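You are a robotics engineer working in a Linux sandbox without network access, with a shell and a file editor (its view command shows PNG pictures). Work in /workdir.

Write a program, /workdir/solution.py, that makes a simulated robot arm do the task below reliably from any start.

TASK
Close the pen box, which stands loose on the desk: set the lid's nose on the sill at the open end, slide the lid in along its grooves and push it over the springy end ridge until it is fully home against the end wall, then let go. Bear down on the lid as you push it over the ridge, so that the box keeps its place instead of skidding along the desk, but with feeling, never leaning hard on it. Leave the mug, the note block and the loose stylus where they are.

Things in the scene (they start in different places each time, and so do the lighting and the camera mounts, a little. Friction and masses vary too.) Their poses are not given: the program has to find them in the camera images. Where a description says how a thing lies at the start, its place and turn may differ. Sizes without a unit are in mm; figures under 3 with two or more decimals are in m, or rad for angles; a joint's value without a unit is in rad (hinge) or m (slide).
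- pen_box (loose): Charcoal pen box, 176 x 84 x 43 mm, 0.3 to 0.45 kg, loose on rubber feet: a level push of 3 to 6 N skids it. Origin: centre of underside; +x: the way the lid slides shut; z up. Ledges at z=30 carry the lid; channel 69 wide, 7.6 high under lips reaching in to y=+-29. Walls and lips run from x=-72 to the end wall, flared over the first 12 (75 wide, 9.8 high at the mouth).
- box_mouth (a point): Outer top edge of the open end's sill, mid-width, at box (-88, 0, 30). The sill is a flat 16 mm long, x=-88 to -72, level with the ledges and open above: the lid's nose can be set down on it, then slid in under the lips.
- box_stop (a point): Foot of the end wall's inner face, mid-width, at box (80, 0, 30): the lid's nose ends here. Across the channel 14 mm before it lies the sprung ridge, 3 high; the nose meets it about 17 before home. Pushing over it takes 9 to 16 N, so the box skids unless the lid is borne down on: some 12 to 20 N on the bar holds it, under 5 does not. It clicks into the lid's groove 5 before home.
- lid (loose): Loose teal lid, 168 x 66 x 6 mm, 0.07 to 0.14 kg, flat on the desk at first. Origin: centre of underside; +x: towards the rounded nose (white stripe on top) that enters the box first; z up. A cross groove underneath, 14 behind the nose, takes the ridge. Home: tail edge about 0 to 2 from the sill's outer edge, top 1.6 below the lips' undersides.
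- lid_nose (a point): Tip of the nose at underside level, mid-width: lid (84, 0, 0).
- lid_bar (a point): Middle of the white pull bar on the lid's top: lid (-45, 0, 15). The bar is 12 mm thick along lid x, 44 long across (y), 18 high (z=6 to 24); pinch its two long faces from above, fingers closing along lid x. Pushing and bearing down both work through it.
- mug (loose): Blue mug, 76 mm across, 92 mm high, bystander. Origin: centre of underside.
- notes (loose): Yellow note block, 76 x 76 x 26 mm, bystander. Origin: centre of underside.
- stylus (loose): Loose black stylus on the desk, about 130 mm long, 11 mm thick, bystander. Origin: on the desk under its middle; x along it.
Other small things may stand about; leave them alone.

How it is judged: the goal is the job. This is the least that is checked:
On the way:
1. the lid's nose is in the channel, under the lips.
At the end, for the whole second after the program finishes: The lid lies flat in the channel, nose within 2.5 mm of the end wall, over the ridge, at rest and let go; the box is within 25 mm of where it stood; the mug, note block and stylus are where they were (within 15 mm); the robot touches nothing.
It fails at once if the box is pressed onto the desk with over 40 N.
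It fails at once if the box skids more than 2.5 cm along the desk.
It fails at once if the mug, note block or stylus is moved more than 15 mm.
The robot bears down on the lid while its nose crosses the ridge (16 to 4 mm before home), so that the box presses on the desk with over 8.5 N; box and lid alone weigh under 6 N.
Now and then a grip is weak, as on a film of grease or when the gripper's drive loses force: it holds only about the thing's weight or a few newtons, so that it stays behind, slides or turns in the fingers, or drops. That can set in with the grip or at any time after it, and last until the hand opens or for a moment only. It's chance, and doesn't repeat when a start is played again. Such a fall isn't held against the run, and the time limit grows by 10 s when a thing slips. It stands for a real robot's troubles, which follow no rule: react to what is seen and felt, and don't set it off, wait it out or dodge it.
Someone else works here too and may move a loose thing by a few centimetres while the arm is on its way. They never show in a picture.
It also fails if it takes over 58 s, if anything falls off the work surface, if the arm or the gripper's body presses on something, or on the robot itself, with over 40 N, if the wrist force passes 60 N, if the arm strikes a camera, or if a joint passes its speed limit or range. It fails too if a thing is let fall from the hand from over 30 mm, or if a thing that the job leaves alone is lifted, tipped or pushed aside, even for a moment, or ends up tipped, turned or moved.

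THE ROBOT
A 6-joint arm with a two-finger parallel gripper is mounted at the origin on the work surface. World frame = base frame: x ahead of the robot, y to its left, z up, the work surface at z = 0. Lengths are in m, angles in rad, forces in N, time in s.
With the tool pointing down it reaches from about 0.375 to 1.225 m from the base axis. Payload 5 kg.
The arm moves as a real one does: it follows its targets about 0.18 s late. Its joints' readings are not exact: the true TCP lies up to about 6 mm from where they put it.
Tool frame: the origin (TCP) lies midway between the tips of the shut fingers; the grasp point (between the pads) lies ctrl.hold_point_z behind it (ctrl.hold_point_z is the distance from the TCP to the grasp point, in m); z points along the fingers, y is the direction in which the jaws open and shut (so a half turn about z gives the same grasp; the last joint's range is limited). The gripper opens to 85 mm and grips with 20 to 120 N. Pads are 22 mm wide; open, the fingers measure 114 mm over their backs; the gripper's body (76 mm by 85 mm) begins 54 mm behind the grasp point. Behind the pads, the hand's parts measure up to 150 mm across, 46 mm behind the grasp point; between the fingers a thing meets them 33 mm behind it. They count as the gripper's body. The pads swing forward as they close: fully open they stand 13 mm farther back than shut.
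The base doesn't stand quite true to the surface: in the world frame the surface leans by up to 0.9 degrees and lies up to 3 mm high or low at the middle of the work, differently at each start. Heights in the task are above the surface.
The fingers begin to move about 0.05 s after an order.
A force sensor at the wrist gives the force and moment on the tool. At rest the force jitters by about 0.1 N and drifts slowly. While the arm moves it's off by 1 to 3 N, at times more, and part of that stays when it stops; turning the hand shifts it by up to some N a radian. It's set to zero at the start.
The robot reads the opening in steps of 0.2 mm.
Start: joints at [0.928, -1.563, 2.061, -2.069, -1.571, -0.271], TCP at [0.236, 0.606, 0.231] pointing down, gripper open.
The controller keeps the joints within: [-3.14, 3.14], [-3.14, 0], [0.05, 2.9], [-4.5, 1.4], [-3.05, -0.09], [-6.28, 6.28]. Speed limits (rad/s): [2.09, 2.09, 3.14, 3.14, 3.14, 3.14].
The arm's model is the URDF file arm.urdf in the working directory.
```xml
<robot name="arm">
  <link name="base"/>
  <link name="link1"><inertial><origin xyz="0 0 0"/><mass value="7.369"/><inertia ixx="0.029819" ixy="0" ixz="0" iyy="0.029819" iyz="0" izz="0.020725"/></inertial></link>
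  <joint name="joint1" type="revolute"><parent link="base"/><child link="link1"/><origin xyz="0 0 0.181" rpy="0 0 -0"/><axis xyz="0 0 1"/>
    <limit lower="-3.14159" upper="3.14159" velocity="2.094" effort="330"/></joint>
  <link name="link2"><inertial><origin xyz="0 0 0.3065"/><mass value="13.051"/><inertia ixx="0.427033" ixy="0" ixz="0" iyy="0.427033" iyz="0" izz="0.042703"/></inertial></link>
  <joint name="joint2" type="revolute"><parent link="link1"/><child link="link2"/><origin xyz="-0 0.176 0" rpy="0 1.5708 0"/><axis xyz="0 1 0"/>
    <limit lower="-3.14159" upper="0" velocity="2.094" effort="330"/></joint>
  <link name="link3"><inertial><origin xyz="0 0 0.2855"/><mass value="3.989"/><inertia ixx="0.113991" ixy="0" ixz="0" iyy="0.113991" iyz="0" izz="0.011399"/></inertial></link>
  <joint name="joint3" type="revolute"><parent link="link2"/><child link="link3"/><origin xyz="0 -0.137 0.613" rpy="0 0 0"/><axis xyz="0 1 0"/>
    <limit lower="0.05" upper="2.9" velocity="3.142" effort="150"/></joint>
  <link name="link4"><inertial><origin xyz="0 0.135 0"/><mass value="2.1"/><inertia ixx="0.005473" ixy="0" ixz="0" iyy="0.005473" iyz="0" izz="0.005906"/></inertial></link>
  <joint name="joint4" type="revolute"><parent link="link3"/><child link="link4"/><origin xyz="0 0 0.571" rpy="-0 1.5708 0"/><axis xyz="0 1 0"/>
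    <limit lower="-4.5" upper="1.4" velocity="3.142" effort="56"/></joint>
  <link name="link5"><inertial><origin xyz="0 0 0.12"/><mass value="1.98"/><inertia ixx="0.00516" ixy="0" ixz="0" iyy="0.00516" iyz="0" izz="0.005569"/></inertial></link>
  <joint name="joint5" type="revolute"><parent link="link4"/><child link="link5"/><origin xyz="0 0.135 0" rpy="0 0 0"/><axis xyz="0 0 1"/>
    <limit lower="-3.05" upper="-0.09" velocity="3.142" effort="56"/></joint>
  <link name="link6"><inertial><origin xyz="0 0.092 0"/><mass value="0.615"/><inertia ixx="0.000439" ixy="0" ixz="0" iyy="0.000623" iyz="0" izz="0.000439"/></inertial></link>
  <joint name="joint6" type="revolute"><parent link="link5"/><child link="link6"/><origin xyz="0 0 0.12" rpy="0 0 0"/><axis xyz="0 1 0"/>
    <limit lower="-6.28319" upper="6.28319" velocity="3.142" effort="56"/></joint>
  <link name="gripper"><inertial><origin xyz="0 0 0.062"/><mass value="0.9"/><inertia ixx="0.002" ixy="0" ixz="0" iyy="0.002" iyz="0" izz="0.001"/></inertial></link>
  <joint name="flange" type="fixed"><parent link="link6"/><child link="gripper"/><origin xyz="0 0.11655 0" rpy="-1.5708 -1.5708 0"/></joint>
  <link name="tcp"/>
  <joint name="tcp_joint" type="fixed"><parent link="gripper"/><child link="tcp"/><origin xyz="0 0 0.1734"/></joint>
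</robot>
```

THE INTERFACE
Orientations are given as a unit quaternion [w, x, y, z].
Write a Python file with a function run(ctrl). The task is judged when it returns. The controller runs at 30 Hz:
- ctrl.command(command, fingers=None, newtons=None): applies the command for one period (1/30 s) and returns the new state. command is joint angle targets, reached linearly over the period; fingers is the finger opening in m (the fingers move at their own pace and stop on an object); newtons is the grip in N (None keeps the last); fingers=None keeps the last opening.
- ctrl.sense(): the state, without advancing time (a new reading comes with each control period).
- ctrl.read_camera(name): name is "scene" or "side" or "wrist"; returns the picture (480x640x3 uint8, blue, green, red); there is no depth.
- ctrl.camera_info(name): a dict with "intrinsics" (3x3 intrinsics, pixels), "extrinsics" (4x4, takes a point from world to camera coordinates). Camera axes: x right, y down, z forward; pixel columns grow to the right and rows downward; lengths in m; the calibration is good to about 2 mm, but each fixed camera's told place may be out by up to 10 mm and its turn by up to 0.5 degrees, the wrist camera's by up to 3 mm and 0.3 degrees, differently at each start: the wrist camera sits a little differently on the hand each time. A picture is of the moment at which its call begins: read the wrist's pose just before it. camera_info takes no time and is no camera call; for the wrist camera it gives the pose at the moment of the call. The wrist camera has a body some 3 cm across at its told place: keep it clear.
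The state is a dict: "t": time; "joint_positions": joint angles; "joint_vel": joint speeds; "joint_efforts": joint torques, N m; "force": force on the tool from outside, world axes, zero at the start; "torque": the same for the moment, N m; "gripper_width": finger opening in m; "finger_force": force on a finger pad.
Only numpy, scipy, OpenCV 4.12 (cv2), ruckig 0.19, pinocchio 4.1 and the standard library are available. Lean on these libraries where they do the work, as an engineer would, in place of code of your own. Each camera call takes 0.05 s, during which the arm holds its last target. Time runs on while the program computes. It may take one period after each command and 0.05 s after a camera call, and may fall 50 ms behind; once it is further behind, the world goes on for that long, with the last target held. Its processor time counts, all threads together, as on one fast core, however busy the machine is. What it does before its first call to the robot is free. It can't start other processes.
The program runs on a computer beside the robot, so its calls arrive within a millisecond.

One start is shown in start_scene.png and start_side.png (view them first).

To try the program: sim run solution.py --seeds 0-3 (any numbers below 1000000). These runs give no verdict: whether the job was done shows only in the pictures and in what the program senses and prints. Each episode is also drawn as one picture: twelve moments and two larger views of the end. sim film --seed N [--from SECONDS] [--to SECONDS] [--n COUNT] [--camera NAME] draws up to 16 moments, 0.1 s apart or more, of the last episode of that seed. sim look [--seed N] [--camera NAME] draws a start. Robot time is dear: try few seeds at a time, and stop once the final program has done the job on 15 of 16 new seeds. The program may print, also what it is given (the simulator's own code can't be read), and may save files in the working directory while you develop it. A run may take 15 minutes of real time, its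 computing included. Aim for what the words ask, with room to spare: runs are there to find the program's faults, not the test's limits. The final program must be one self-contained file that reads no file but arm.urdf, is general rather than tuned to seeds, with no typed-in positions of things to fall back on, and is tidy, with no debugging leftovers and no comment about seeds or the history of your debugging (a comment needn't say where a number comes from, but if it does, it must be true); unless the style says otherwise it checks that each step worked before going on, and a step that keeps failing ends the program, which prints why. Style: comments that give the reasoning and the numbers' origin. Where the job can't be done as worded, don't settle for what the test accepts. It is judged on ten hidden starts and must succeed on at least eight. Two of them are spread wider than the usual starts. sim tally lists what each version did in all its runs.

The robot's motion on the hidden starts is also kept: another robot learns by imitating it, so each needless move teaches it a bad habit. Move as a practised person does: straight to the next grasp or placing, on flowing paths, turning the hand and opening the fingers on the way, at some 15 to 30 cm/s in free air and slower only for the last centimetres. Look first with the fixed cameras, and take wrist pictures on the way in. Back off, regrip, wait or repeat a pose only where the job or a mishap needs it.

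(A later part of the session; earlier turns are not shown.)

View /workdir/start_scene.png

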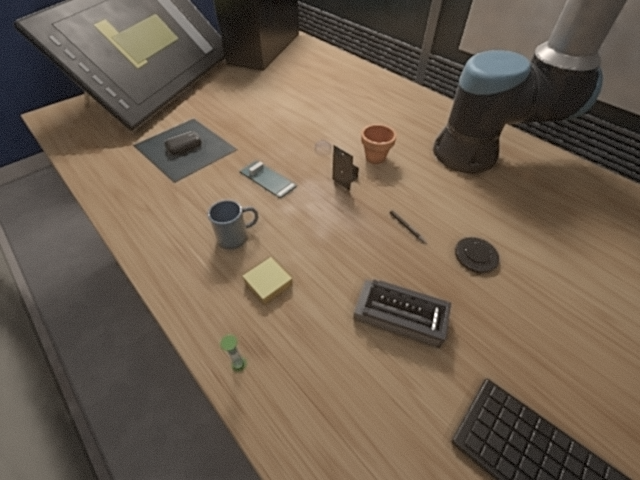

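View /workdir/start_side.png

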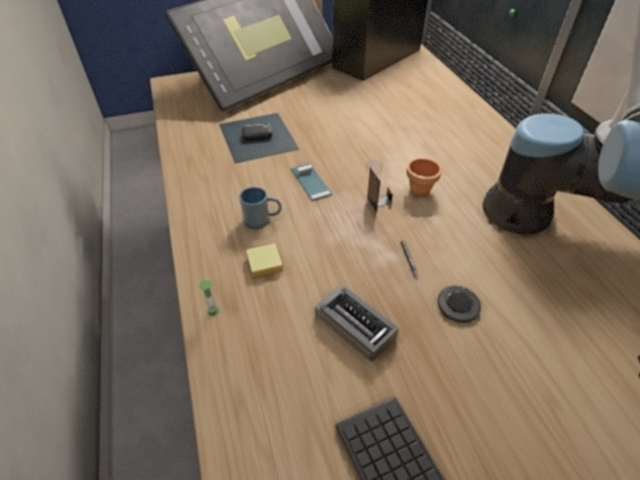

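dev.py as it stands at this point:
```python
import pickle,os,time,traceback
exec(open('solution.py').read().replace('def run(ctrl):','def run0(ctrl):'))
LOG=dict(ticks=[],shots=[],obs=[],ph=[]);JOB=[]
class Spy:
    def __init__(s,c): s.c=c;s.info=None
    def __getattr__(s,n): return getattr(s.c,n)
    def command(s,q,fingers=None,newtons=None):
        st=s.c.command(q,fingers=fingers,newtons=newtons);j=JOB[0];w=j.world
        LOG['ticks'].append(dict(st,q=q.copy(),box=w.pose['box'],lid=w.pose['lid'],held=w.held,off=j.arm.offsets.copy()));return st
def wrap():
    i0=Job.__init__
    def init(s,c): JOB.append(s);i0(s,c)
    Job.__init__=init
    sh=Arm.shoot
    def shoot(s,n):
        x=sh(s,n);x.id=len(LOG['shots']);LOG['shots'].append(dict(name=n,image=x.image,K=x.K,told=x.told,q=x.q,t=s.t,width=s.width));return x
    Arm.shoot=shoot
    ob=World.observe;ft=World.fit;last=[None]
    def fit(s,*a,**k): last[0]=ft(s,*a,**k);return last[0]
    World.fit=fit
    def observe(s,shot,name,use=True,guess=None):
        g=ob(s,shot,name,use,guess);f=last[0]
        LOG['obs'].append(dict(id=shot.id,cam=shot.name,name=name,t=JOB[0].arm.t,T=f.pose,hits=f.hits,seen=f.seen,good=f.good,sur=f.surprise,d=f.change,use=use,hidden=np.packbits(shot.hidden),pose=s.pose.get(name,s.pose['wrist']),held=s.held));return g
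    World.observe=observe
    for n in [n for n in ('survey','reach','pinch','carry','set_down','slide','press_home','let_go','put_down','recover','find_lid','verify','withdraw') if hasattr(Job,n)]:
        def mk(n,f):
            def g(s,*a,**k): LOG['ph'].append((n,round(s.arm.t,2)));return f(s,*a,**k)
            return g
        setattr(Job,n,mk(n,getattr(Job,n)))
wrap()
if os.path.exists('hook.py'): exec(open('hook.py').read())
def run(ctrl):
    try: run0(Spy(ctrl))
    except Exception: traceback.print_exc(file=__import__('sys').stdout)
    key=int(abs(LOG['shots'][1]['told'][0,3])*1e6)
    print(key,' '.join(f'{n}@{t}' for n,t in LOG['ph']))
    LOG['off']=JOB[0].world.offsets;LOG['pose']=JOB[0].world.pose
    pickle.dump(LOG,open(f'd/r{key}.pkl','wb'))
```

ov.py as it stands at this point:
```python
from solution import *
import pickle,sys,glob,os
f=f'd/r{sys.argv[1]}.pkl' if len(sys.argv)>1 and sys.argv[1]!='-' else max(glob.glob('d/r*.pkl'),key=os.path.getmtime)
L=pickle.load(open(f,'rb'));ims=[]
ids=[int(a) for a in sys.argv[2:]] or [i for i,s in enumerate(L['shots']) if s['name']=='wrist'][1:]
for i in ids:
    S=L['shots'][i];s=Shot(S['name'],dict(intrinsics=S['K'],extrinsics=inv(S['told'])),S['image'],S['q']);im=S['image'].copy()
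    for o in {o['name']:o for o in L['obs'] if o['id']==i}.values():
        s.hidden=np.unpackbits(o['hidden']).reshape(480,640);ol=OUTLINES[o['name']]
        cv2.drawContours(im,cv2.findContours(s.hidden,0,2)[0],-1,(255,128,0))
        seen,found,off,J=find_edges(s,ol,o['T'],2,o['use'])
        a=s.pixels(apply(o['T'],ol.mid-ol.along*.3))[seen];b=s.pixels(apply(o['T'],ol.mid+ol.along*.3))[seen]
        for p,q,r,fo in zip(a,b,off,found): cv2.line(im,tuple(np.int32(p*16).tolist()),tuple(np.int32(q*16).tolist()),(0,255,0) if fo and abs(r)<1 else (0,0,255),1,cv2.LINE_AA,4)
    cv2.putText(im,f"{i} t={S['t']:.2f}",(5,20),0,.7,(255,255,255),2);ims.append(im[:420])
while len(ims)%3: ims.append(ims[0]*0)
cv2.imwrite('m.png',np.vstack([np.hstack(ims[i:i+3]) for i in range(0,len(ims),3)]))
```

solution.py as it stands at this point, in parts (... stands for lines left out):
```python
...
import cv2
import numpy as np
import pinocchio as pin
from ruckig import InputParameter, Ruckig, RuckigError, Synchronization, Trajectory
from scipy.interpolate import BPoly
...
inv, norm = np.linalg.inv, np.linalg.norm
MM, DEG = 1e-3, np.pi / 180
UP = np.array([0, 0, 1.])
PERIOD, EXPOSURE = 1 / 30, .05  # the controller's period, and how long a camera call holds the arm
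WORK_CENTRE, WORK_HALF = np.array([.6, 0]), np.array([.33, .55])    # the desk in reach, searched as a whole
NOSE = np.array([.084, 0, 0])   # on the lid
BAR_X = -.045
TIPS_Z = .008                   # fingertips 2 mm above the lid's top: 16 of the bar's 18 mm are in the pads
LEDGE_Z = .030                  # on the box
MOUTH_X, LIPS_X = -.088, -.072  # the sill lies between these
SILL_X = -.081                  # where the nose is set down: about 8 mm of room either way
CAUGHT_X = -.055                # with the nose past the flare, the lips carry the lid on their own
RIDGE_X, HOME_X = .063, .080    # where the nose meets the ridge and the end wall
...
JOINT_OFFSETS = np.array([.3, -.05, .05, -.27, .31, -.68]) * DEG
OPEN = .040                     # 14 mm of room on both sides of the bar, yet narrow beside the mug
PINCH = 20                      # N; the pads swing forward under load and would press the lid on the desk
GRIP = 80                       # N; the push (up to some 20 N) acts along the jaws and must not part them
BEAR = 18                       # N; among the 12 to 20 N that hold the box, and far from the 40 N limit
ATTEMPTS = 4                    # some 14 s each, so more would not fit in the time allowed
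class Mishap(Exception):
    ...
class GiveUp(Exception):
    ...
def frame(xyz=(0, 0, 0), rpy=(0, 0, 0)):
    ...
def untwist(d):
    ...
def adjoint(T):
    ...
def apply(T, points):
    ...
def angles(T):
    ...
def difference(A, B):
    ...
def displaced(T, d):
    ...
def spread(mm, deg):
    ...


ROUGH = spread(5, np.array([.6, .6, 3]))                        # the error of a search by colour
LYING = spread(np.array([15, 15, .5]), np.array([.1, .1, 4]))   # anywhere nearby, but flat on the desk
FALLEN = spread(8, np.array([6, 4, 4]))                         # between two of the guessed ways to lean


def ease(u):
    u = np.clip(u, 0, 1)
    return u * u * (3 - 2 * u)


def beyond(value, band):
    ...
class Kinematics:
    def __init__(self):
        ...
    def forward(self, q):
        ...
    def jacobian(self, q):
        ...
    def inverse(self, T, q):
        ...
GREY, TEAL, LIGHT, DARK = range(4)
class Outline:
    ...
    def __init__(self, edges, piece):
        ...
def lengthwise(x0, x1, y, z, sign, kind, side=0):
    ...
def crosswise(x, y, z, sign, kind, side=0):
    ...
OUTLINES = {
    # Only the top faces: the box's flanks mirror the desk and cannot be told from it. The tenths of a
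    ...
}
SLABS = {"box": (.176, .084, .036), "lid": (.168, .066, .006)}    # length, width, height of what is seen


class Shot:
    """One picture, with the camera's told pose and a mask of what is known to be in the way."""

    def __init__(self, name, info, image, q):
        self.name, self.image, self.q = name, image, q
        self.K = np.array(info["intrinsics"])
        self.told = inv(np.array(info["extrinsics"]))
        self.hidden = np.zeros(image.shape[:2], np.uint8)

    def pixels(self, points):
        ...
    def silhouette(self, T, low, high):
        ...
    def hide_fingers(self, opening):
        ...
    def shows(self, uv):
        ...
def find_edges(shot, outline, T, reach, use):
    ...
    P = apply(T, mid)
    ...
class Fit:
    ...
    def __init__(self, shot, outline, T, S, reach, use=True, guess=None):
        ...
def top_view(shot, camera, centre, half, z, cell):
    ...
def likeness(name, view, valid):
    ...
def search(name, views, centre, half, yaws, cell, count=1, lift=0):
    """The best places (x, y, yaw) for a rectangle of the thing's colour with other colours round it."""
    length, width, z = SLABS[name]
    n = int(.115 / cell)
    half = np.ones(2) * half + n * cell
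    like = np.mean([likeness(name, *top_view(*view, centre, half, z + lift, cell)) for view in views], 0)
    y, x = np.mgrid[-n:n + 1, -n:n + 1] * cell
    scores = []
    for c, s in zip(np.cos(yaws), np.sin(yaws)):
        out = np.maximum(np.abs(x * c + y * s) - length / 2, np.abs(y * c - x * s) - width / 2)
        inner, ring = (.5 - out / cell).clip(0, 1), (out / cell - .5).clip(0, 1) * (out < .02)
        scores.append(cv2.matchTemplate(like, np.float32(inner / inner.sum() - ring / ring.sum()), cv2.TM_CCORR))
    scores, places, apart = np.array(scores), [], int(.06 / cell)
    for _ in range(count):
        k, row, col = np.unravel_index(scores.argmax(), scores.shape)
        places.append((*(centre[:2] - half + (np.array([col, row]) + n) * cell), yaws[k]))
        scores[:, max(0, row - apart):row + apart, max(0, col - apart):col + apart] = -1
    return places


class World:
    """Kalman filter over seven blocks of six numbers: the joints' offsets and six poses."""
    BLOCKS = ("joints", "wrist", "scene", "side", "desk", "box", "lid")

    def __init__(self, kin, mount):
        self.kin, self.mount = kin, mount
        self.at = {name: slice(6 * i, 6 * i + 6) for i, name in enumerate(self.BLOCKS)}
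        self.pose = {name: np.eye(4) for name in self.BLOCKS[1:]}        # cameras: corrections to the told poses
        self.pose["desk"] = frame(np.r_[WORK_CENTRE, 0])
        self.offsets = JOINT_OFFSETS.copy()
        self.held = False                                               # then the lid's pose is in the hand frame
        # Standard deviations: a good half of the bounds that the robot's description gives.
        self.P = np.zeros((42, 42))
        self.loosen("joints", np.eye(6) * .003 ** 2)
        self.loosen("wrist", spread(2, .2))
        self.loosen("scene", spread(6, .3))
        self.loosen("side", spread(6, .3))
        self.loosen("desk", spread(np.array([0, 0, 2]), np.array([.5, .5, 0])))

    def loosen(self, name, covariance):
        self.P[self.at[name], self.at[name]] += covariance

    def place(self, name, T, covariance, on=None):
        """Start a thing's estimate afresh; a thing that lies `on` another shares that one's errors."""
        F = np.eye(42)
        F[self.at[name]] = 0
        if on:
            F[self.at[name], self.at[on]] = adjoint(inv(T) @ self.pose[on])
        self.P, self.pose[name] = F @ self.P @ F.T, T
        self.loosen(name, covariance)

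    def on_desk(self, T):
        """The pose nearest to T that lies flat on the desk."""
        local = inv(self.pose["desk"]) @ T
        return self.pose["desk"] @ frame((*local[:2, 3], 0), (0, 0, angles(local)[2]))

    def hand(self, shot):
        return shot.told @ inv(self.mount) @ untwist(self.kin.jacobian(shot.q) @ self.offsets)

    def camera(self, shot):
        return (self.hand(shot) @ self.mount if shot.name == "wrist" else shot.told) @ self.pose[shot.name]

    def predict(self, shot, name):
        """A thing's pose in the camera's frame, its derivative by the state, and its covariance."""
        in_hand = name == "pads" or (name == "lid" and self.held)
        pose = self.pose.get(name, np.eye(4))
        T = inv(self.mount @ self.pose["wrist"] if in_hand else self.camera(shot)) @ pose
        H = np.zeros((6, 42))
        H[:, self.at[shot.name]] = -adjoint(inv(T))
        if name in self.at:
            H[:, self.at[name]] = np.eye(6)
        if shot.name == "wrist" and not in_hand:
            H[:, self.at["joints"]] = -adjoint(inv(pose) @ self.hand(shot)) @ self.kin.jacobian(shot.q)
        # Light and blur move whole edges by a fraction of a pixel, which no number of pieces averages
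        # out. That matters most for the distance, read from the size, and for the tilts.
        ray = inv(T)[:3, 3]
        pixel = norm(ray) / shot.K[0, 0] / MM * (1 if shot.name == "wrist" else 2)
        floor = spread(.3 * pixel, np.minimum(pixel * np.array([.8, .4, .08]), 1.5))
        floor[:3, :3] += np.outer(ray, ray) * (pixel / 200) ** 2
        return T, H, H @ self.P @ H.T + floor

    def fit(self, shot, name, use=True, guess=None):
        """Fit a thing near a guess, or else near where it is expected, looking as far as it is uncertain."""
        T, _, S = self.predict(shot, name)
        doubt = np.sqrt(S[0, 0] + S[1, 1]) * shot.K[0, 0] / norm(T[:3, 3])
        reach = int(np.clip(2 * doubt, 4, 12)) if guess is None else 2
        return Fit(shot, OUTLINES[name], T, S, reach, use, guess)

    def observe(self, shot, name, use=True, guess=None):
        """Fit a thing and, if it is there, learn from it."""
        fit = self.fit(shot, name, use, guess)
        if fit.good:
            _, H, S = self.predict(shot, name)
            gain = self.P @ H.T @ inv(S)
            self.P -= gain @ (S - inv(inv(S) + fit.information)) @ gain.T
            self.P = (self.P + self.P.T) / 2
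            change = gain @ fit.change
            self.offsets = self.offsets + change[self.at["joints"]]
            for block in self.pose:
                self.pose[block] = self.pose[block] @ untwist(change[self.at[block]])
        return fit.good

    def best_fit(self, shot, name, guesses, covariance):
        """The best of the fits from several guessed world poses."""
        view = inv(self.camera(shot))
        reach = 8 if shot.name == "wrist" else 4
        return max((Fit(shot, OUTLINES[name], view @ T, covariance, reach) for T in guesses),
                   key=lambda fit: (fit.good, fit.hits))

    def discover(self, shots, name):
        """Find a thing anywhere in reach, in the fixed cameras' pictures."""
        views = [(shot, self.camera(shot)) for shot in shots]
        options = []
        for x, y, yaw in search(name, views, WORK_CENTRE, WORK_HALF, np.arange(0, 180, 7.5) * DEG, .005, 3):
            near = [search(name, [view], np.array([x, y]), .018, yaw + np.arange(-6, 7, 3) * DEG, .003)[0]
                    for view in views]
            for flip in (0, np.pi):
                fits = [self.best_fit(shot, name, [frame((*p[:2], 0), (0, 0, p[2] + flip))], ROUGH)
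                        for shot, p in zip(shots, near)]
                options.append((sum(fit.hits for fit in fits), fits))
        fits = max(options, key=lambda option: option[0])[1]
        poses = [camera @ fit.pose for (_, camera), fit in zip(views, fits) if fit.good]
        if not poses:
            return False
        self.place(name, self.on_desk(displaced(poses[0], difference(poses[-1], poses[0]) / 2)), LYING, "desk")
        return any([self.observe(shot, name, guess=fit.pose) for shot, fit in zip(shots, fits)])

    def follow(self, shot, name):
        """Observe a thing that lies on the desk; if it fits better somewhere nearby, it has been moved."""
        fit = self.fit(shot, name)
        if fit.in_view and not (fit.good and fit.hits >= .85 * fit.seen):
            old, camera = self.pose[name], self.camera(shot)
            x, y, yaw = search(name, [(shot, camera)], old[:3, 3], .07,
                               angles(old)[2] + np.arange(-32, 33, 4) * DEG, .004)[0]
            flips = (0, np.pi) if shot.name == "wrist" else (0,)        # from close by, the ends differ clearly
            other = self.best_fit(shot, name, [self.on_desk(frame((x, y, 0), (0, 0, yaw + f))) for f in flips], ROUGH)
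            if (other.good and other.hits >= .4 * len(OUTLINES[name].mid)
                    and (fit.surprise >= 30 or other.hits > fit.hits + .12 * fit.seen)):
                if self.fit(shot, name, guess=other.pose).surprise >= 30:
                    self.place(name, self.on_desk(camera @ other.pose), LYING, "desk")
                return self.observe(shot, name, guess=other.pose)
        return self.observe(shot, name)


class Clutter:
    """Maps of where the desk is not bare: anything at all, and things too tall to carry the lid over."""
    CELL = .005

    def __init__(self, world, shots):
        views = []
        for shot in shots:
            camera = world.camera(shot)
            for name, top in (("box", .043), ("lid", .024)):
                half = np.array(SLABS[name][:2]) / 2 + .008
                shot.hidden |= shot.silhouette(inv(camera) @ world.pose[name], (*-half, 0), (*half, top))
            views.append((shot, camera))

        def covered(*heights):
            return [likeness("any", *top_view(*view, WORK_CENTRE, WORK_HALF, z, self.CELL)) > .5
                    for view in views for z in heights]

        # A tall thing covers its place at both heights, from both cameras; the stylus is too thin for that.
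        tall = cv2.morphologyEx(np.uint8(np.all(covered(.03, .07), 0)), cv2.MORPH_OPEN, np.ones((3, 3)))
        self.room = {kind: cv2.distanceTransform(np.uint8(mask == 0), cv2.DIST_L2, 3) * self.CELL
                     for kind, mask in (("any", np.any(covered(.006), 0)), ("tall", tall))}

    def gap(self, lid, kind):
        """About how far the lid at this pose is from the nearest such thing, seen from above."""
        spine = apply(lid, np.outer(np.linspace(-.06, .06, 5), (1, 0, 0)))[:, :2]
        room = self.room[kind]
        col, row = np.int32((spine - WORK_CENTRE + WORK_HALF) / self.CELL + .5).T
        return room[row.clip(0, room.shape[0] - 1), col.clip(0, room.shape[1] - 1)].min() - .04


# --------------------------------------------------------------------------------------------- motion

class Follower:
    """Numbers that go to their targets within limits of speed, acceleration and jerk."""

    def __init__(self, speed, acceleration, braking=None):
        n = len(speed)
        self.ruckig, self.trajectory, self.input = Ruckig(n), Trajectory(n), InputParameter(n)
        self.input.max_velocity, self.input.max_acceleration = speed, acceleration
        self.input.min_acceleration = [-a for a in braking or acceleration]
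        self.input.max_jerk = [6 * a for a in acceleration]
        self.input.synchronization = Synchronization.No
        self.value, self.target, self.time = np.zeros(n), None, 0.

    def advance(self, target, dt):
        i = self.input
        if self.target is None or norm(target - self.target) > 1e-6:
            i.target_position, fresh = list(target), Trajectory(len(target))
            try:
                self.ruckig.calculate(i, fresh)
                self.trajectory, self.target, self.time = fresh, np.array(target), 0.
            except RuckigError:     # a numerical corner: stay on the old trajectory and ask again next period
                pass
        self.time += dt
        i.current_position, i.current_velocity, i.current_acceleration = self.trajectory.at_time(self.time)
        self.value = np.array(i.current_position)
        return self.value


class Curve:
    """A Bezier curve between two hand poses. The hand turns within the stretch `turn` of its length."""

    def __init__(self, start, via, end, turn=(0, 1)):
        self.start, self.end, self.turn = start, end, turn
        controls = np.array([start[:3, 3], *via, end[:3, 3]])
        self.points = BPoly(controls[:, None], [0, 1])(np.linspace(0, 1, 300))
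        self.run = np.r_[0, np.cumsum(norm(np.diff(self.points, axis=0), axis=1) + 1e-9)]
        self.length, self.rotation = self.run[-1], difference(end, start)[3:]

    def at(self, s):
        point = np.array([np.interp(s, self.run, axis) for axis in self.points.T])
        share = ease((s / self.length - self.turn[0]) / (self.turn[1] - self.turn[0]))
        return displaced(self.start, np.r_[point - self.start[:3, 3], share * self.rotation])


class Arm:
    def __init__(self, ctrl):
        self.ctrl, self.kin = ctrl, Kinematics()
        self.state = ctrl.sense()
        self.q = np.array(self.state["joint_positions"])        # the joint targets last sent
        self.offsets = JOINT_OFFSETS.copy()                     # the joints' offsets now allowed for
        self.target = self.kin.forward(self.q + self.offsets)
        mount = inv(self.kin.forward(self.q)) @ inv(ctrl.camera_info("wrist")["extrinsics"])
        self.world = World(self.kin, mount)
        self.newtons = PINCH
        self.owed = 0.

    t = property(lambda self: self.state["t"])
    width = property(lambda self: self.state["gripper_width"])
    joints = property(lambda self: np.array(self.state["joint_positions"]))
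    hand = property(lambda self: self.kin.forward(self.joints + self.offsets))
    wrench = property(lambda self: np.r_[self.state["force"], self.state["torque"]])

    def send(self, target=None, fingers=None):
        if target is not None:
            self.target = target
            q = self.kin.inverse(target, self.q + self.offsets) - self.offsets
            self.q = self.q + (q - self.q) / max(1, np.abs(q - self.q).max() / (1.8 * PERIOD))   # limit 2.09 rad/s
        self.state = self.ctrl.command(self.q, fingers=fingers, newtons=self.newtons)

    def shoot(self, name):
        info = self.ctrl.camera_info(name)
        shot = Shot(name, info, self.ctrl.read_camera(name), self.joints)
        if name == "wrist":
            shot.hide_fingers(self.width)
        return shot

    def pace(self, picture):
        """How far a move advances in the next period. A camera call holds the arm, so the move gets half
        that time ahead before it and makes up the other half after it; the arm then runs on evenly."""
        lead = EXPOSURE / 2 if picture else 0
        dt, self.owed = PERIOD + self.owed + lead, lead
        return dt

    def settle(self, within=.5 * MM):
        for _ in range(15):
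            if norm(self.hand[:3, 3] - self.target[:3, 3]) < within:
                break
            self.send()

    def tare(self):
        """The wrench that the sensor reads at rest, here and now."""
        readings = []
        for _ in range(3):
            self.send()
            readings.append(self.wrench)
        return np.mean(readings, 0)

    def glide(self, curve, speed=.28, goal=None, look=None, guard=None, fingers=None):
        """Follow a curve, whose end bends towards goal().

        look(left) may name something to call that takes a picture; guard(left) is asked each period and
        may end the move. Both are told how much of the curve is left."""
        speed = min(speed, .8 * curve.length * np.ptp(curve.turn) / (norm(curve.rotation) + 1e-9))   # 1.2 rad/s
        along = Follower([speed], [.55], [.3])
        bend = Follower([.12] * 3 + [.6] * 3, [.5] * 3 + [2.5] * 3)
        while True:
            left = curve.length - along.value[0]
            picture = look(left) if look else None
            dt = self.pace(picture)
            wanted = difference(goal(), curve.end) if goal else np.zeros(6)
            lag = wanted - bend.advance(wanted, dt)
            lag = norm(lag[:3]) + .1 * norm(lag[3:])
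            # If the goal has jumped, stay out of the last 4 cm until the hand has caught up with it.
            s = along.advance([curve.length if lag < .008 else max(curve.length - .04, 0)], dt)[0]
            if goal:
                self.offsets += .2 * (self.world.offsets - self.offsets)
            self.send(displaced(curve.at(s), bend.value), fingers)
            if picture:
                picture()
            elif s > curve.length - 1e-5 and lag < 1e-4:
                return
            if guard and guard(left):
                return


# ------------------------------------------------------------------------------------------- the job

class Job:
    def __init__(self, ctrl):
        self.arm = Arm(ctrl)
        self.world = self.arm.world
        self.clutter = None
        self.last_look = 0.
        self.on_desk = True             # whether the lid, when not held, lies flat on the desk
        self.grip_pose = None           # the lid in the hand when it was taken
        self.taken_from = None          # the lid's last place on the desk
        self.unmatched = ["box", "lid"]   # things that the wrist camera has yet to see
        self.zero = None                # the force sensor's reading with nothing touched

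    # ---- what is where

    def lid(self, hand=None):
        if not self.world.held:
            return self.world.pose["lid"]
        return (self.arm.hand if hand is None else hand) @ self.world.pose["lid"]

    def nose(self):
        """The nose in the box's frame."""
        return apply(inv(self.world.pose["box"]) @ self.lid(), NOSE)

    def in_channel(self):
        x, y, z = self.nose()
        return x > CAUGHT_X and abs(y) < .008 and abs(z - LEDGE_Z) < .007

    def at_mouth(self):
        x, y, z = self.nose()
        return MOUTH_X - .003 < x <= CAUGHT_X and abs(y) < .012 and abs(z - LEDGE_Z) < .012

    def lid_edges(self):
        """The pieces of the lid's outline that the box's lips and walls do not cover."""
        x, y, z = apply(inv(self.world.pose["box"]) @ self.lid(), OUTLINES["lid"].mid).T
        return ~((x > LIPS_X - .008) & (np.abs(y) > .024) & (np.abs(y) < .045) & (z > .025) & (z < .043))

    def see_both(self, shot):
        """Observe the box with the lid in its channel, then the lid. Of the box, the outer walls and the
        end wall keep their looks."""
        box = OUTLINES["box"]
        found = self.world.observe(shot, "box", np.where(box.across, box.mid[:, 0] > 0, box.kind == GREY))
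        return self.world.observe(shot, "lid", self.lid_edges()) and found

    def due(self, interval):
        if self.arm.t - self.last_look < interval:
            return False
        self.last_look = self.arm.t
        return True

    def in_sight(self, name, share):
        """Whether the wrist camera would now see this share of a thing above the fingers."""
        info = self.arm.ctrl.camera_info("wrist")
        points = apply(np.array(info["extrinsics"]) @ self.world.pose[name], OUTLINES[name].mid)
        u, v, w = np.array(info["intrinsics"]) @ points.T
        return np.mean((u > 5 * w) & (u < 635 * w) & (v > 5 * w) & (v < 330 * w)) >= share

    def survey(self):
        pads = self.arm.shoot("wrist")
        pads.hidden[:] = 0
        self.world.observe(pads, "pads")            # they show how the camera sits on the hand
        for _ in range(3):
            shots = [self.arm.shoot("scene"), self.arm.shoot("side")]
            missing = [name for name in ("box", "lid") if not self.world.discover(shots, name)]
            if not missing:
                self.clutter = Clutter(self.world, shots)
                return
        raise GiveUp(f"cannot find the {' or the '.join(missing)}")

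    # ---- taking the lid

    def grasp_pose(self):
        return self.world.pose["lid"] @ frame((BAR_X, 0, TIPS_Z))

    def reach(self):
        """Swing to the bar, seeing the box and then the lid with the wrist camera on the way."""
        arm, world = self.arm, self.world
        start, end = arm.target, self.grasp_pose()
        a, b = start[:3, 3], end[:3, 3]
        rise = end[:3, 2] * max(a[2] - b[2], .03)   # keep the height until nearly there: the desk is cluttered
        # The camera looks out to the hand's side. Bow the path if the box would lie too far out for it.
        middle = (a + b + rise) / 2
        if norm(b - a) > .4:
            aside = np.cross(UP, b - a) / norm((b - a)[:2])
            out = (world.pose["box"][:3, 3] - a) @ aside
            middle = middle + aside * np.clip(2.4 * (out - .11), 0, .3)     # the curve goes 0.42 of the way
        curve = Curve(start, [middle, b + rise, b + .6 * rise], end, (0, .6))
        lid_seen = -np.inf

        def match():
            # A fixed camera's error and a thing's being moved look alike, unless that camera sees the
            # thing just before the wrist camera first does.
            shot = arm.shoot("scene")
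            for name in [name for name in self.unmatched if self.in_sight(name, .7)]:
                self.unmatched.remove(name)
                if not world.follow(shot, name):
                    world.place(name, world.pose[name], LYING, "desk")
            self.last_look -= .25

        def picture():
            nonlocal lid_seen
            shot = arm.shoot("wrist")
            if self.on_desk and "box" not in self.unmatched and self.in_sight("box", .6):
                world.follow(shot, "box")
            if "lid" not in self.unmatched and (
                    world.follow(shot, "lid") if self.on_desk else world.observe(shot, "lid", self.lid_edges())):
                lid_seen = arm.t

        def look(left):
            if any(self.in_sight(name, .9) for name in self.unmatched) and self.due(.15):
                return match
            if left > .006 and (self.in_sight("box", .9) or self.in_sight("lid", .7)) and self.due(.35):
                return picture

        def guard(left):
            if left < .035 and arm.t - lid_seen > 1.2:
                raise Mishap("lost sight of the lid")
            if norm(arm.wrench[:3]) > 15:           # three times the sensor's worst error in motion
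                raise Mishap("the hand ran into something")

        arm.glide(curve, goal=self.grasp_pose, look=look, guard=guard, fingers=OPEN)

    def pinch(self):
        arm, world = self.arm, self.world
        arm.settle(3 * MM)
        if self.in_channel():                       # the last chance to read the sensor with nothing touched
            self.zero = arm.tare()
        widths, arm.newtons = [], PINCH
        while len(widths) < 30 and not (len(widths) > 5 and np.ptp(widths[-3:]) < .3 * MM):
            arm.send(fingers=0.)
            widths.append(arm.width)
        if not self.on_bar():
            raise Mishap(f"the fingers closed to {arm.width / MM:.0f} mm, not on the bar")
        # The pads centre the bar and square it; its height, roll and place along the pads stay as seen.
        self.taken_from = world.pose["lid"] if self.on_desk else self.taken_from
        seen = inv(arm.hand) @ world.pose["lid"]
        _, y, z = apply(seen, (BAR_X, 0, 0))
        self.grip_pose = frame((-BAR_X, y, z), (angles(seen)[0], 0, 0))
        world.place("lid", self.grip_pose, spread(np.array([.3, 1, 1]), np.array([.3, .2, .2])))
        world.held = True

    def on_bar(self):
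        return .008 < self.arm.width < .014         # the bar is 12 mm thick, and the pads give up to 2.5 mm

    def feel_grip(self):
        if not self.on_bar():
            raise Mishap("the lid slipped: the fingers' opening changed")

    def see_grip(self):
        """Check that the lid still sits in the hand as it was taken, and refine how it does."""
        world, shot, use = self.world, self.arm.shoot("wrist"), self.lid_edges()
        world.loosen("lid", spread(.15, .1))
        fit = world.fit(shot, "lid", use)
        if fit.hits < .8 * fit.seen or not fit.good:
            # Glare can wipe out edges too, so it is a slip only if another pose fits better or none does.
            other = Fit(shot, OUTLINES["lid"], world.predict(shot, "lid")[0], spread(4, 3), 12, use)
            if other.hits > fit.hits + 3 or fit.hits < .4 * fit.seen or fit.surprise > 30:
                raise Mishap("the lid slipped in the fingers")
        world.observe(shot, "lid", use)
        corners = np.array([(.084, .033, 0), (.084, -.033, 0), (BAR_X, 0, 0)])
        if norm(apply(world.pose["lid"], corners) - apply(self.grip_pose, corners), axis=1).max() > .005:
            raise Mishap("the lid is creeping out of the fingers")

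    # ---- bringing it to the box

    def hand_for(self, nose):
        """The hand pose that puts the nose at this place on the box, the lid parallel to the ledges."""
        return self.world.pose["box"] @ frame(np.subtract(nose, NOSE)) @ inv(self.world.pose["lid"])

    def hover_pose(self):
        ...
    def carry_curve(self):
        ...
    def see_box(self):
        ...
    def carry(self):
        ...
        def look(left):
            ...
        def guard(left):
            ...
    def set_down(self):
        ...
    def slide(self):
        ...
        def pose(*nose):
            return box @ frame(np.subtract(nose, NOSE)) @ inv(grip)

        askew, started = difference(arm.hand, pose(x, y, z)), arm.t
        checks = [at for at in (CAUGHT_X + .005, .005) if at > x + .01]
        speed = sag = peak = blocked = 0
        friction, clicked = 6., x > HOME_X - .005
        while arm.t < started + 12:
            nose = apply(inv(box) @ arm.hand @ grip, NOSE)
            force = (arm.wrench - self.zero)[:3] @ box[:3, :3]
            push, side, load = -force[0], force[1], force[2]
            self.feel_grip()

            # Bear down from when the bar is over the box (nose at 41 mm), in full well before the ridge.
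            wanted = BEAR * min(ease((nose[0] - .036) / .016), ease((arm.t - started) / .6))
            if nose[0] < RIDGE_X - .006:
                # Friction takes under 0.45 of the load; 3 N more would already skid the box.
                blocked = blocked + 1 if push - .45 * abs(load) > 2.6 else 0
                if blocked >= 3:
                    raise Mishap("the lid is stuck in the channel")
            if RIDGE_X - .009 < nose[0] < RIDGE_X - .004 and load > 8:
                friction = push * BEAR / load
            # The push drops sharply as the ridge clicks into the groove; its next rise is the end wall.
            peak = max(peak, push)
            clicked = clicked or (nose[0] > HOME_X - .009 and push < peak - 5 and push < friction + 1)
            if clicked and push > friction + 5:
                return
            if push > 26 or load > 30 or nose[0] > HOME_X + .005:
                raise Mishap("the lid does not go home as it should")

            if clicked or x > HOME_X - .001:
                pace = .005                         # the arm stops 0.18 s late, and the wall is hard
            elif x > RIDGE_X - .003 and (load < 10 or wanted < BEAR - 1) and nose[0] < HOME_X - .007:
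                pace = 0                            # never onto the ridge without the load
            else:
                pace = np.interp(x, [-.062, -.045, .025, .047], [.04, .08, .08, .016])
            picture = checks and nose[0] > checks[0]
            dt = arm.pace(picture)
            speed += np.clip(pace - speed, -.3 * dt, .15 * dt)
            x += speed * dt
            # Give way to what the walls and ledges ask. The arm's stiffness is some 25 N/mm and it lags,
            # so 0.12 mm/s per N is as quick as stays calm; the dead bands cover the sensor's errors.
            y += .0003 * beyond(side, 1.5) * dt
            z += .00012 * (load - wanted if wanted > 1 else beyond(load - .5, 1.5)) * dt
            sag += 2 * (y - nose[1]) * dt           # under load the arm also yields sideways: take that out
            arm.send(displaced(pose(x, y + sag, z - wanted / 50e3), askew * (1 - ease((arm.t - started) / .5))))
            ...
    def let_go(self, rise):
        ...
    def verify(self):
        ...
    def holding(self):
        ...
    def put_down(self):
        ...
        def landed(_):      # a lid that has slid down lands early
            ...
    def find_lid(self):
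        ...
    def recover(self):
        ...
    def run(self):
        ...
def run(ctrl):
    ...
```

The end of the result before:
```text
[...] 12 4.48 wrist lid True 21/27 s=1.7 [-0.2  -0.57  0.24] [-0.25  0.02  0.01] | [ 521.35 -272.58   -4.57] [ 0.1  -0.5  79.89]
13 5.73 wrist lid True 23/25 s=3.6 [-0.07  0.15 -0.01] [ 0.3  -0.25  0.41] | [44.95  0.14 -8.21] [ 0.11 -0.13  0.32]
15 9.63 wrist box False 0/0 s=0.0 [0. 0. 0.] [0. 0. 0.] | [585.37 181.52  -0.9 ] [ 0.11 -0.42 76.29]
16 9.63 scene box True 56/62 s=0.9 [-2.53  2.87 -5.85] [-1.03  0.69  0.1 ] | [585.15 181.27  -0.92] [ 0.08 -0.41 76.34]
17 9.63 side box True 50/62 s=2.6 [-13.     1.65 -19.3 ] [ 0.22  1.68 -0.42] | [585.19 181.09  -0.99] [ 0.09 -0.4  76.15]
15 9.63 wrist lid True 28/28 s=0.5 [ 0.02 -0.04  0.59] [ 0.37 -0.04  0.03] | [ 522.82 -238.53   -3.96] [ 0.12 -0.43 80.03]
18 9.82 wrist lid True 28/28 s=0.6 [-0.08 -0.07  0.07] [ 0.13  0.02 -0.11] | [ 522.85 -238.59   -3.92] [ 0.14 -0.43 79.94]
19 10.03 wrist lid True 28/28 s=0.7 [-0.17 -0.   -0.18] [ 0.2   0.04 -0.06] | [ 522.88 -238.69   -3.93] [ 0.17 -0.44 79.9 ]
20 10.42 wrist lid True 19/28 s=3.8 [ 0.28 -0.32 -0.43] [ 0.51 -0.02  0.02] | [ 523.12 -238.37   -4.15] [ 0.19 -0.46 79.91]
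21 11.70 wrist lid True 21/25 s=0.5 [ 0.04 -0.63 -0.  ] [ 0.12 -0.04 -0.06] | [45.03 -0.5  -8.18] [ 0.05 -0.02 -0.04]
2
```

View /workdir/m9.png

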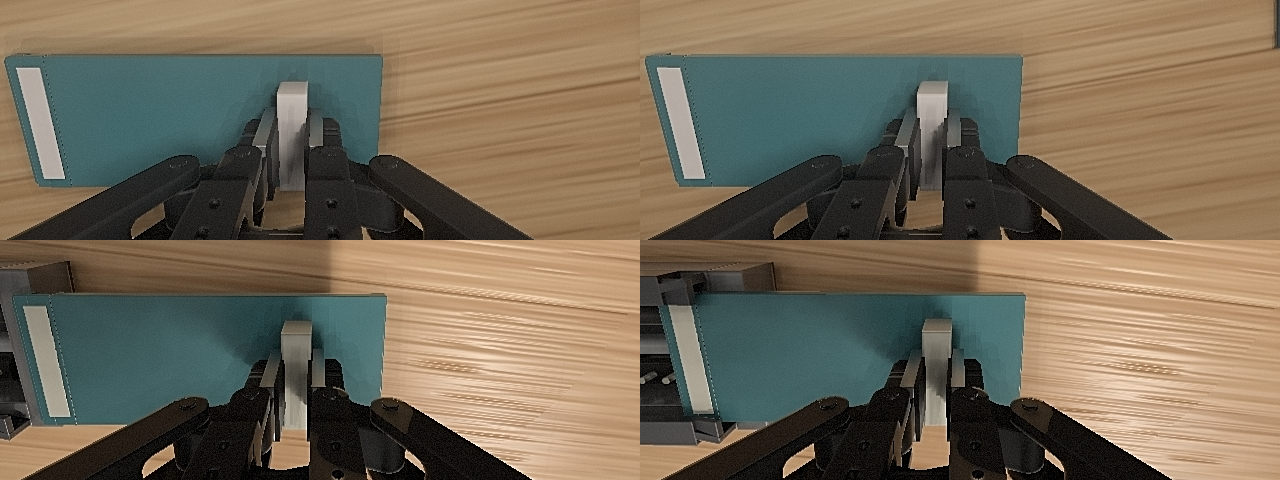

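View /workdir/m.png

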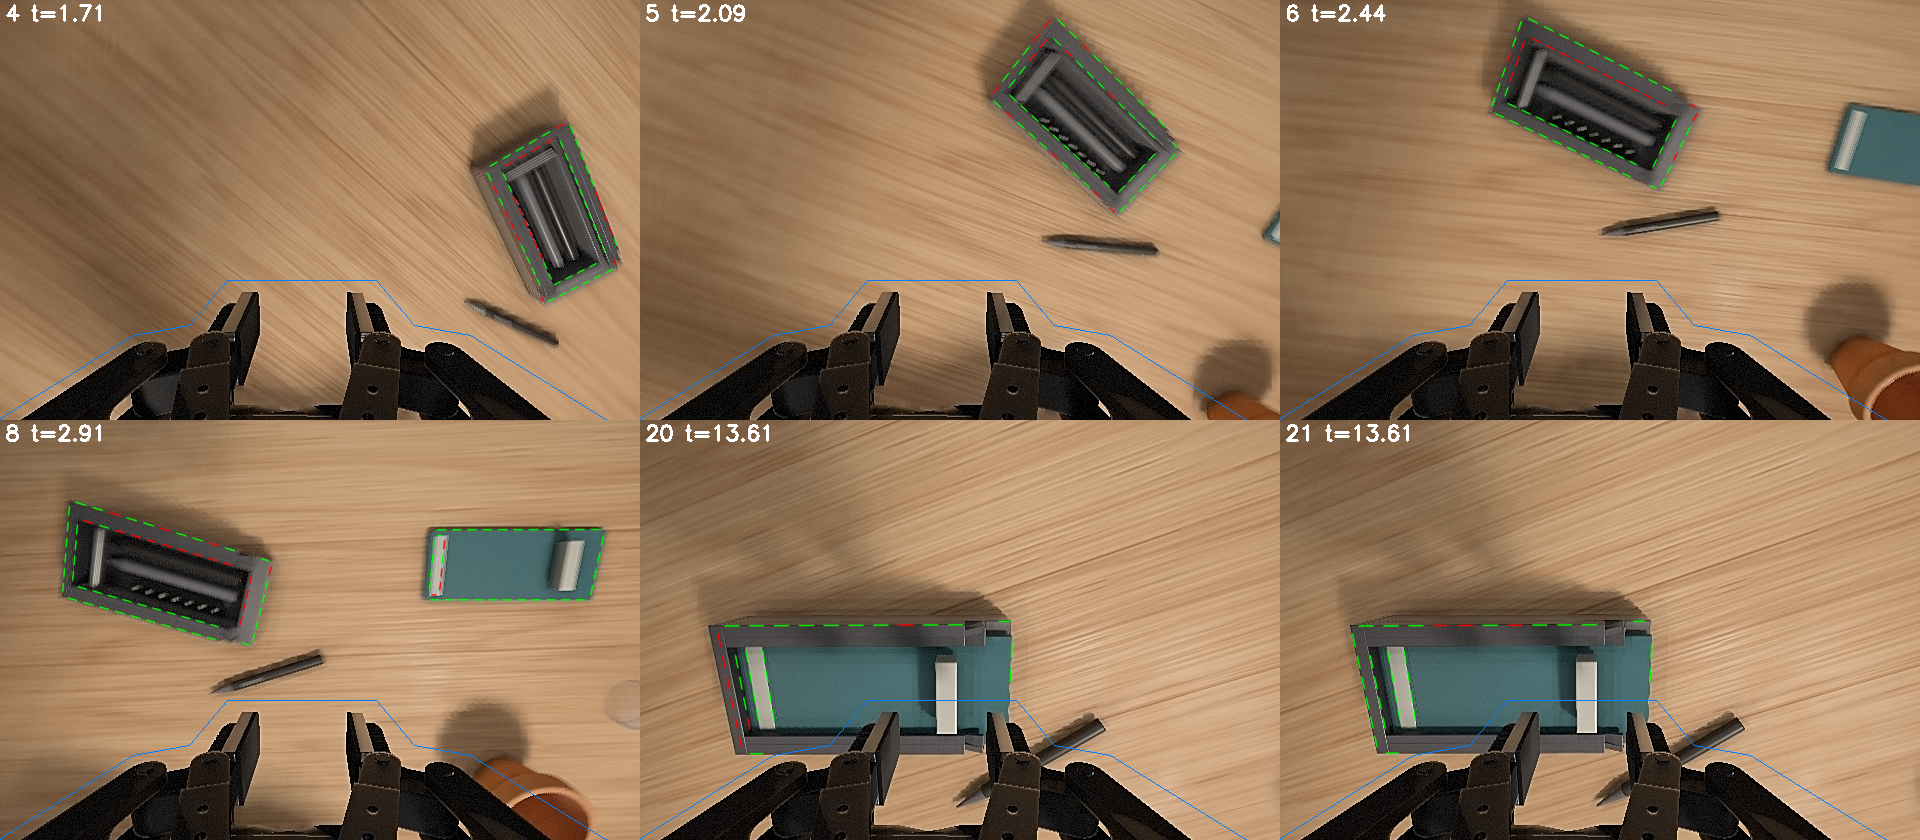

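```bash
cd /workdir; cp solution.py old.py; python - <<'EOF'
exec(open('edlib.py').read())
rep("def __init__(self, name, info, image, q):\n        self.name, self.image, self.q = name, image, q","def __init__(self, name, info, image, q, dq):\n        self.name, self.image, self.q, self.dq = name, image, q, dq")
rep("self.ctrl.read_camera(name), self.joints)","self.ctrl.read_camera(name), self.joints, np.array(self.state[\"joint_vel\"]))")
rep('''"""Kalman filter over seven blocks of six numbers: the joints' offsets and six poses."""''','''"""Kalman filter over the joints' offsets, six poses, and the delay of the wrist's pictures: in dim
    light they blur, and a blurred edge shows where it was some milliseconds ago."""''')
rep('"box", "lid")\n\n    def __init__(self, kin','"box", "lid")\n    SIZE = 6 * len(BLOCKS) + 1\n\n    def __init__(self, kin')
rep("self.offsets = JOINT_OFFSETS.copy()\n        self.held","self.offsets, self.delay = JOINT_OFFSETS.copy(), .003\n        self.held")
rep("self.P = np.zeros((42, 42))","self.P = np.zeros((self.SIZE, self.SIZE))\n        self.P[-1, -1] = .005 ** 2")
rep("np.eye(42)","np.eye(self.SIZE)");rep("np.zeros((6, 42))","np.zeros((6, self.SIZE))")
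rep("untwist(self.kin.jacobian(shot.q) @ self.offsets)","untwist(self.kin.jacobian(shot.q) @ (self.offsets - self.delay * shot.dq))")
rep('''@ self.kin.jacobian(shot.q)
''','''@ self.kin.jacobian(shot.q)
            H[:, -1] = -H[:, self.at["joints"]] @ shot.dq
''')
rep('''        pixel = norm(ray) / shot.K[0, 0] / MM * (1 if shot.name == "wrist" else 2)
''','''        blur = norm(H[:3, -1]) * 2 * max(self.delay, .002) / MM
        pixel = norm(ray) / shot.K[0, 0] / MM * (1 if shot.name == "wrist" else 2) + .2 * blur
''')
rep('''            self.offsets = self.offsets + change[self.at["joints"]]
''','''            self.offsets, self.delay = self.offsets + change[self.at["joints"]], self.delay + change[-1]
''')
rep('''                if self.fit(shot, name, guess=other.pose).surprise >= 30:
''','''                # The errors that are still unknown may explain the new place; if not, the thing has moved.
                again = self.fit(shot, name, guess=other.pose)
                if not again.good or again.hits < .9 * other.hits:
''')
between("        if fit.hits < .8 * fit.seen or not fit.good:","    # ---- bringing",'''        if fit.hits < .8 * fit.seen or not fit.good:
            # Glare can wipe out edges too, so it is a slip only if a clearly other pose fits better or none does.
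            other = Fit(shot, OUTLINES["lid"], world.predict(shot, "lid")[0], spread(4, 3), 12, use)
            if fit.hits < .35 * fit.seen or (other.hits > fit.hits + 3 and lid_shift(other.pose, fit.pose) > .004):
                raise Mishap("the lid slipped in the fingers")
        world.observe(shot, "lid", use)
        if lid_shift(world.pose["lid"], self.grip_pose) > .006:
            raise Mishap("the lid is creeping out of the fingers")

''')
rep('''def ease(u):''','''def lid_shift(A, B):
    """How far the nose's corners or the bar's foot move between two poses of the lid."""
    points = np.array([(.084, .033, 0), (.084, -.033, 0), (BAR_X, 0, 0)])
    return norm(apply(A, points) - apply(B, points), axis=1).max()


def ease(u):''')
rep("BEAR = 18 ","BEAR = 17 ")
rep('''            z += .00012 * (load - wanted if wanted > 1 else beyond(load - .5, 1.5)) * dt
''','''            # The push itself adds some 4 N to the load, which go again at the click: do not chase those.
            z += .00012 * beyond(load - wanted - 1.5 if wanted > 1 else load - .5, 1.5) * dt
''')
rep("wanted / 50e3","wanted / 35e3")
save()
d=open('dev.py').read().replace("q=x.q,t=s.t","q=x.q,dq=x.dq,t=s.t");open('dev.py','w').write(d)
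d=open('ov.py').read().replace("S['q']);im","S['q'],0);im");open('ov.py','w').write(d)
EOF
cat > rp.py <<'E'
import importlib,sys,pickle,glob,os,inspect
m=importlib.import_module(sys.argv[1]);globals().update(vars(m));import sys
np.set_printoptions(precision=1,suppress=True,linewidth=200)
kin=Kinematics();E=[]
for f in sorted(glob.glob('d/r*.pkl'),key=os.path.getmtime)[2:]:
  L=pickle.load(open(f,'rb'));ph=dict(L['ph'][::-1]);pl=dict(L['ph'])
  if 'verify' not in pl: continue
  def sh(i):
    S=L['shots'][i];tk=[k for k in L['ticks'] if k['t']<=S['t']];v=np.array(tk[-1]['joint_vel']) if tk else np.zeros(6)
    s=Shot(S['name'],dict(intrinsics=S['K'],extrinsics=inv(S['told'])),S['image'],S['q'],*([v] if 'dq' in inspect.signature(Shot).parameters else []))
    if s.name=='wrist' and i: s.hide_fingers(S['width'])
    return s
  w=World(kin,inv(kin.forward(L['shots'][0]['q']))@L['shots'][0]['told']);w.observe(sh(0),'pads')
  for n in('box','lid'): w.discover([sh(1),sh(2)],n)
  bad=''
  for i,n in dict.fromkeys((o['id'],o['name']) for o in L['obs'] if o['id']>2 and o['t']<ph.get('recover',ph['pinch'])+.01 and o['t']<ph['pinch'] and o['seen']>12):
    if not w.follow(sh(i),n): bad+=f' {i}{n}'
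  k=[k for k in L['ticks'] if k['t']<=pl['let_go']][-1]
  G=k['lid'];nose=apply(inv(w.pose['box'])@kin.forward(np.array(k['joint_positions'])+w.offsets)@G,NOSE)/MM
  s=sh(len(L['shots'])-1);b=OUTLINES['box'];T,H,S=w.predict(s,'box');ft=Fit(s,b,T,spread(np.array([4,4,.5]),np.array([.1,.1,1])),8,np.where(b.across,b.mid[:,0]>0,b.kind==GREY))
  mo=(apply(untwist(ft.change),(-.07,0,0))-(-.07,0,0))/MM
  E.append([nose[0]-80.6,mo[1],nose[2]-30,ft.change[5]/DEG]);print(f[3:9],np.array(E[-1]),f"delay {getattr(w,'delay',0)*1e3:.1f}",bad)
print('mean',np.mean(E,0),'rms',np.sqrt(np.mean(np.square(E),0)).round(2).tolist())
E
python rp.py old | tail -1; python rp.py solution
python - <<'E'
from solution import *
import pickle
L=pickle.load(open('d/r901418.pkl','rb'));o=[o for o in L['obs'] if o['id']==13][-1]
for i in (13,14):
  S=L['shots'][i];s=Shot(S['name'],dict(intrinsics=S['K'],extrinsics=inv(S['told'])),S['image'],S['q'],0);s.hide_fingers(S['width'])
  r=find_edges(s,OUTLINES['lid'],o['T'],4,True);print(r[2].round(1),r[1]*1)
  f=Fit(s,OUTLINES['lid'],o['T'],spread(4,3),12);print(f.hits,lid_shift(f.pose,o['T']))
E
```

```text
mean [0.5 0.8 0.5 0. ] rms [1.04, 0.92, 1.21, 0.12]
923430 [0.1 0.5 0.2 0. ] delay -0.8 
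918210 [0.5 0.6 2.1 0.2] delay 3.6 
910949 [-0.3  1.7  2.   0.1] delay -0.1 
911126 [-0.3  0.4 -1.  -0.1] delay 1.8 
912875 [-0.7  0.4  0.5 -0.3] delay 2.0 
889176 [-0.5  1.5 -0.  -0.3] delay 1.8 
913010 [-0.5 -0.2  1.   0.1] delay 2.1 
892630 [1.8 1.5 2.2 0.1] delay 2.8 
914404 [ 0.9  0.3 -0.4  0.1] delay 2.6 
900927 [ 0.3  0.7 -1.6 -0. ] delay -0.8 
940295 [0.5 0.4 1.7 0. ] delay 3.8 
931711 [-0.6  0.8  0.4  0.1] delay 1.7 
915525 [-0.3  0.5 -0.9 -0.1] delay -0.7 
901418 [0.4 0.9 2.  0.1] delay -0.7 
mean [ 0.1  0.7  0.6 -0. ] rms [0.67, 0.88, 1.37, 0.14]
[-2.9  0.   0.   0.4  0.5 -0.6  1.  -0.   1.5 -0.3 -0.4 -0.1  0.1  0.1
 -0.2  0.4  0.1 -0.1  0.   0.4  0.2  0.1 -0.  -1.4  0.4] [1 1 1 1 1 1 1 1 1 1 1 1 1 1 1 1 1 1 1 1 1 1 1 1 1]
23 0.001105181516636993
[-0.3 -0.   0.  -2.7 -2.5 -2.5 -2.  -1.9 -1.6 -1.5  0.7 -0.2 -0.4 -0.1
 -0.3 -0.5 -0.6 -0.4 -0.4  0.6  0.6  0.5  0.3 -1.4  0.4] [1 1 1 1 1 1 1 1 1 1 1 1 1 1 1 1 1 1 1 1 1 1 1 1 1]
25 0.0018555776006427395
```

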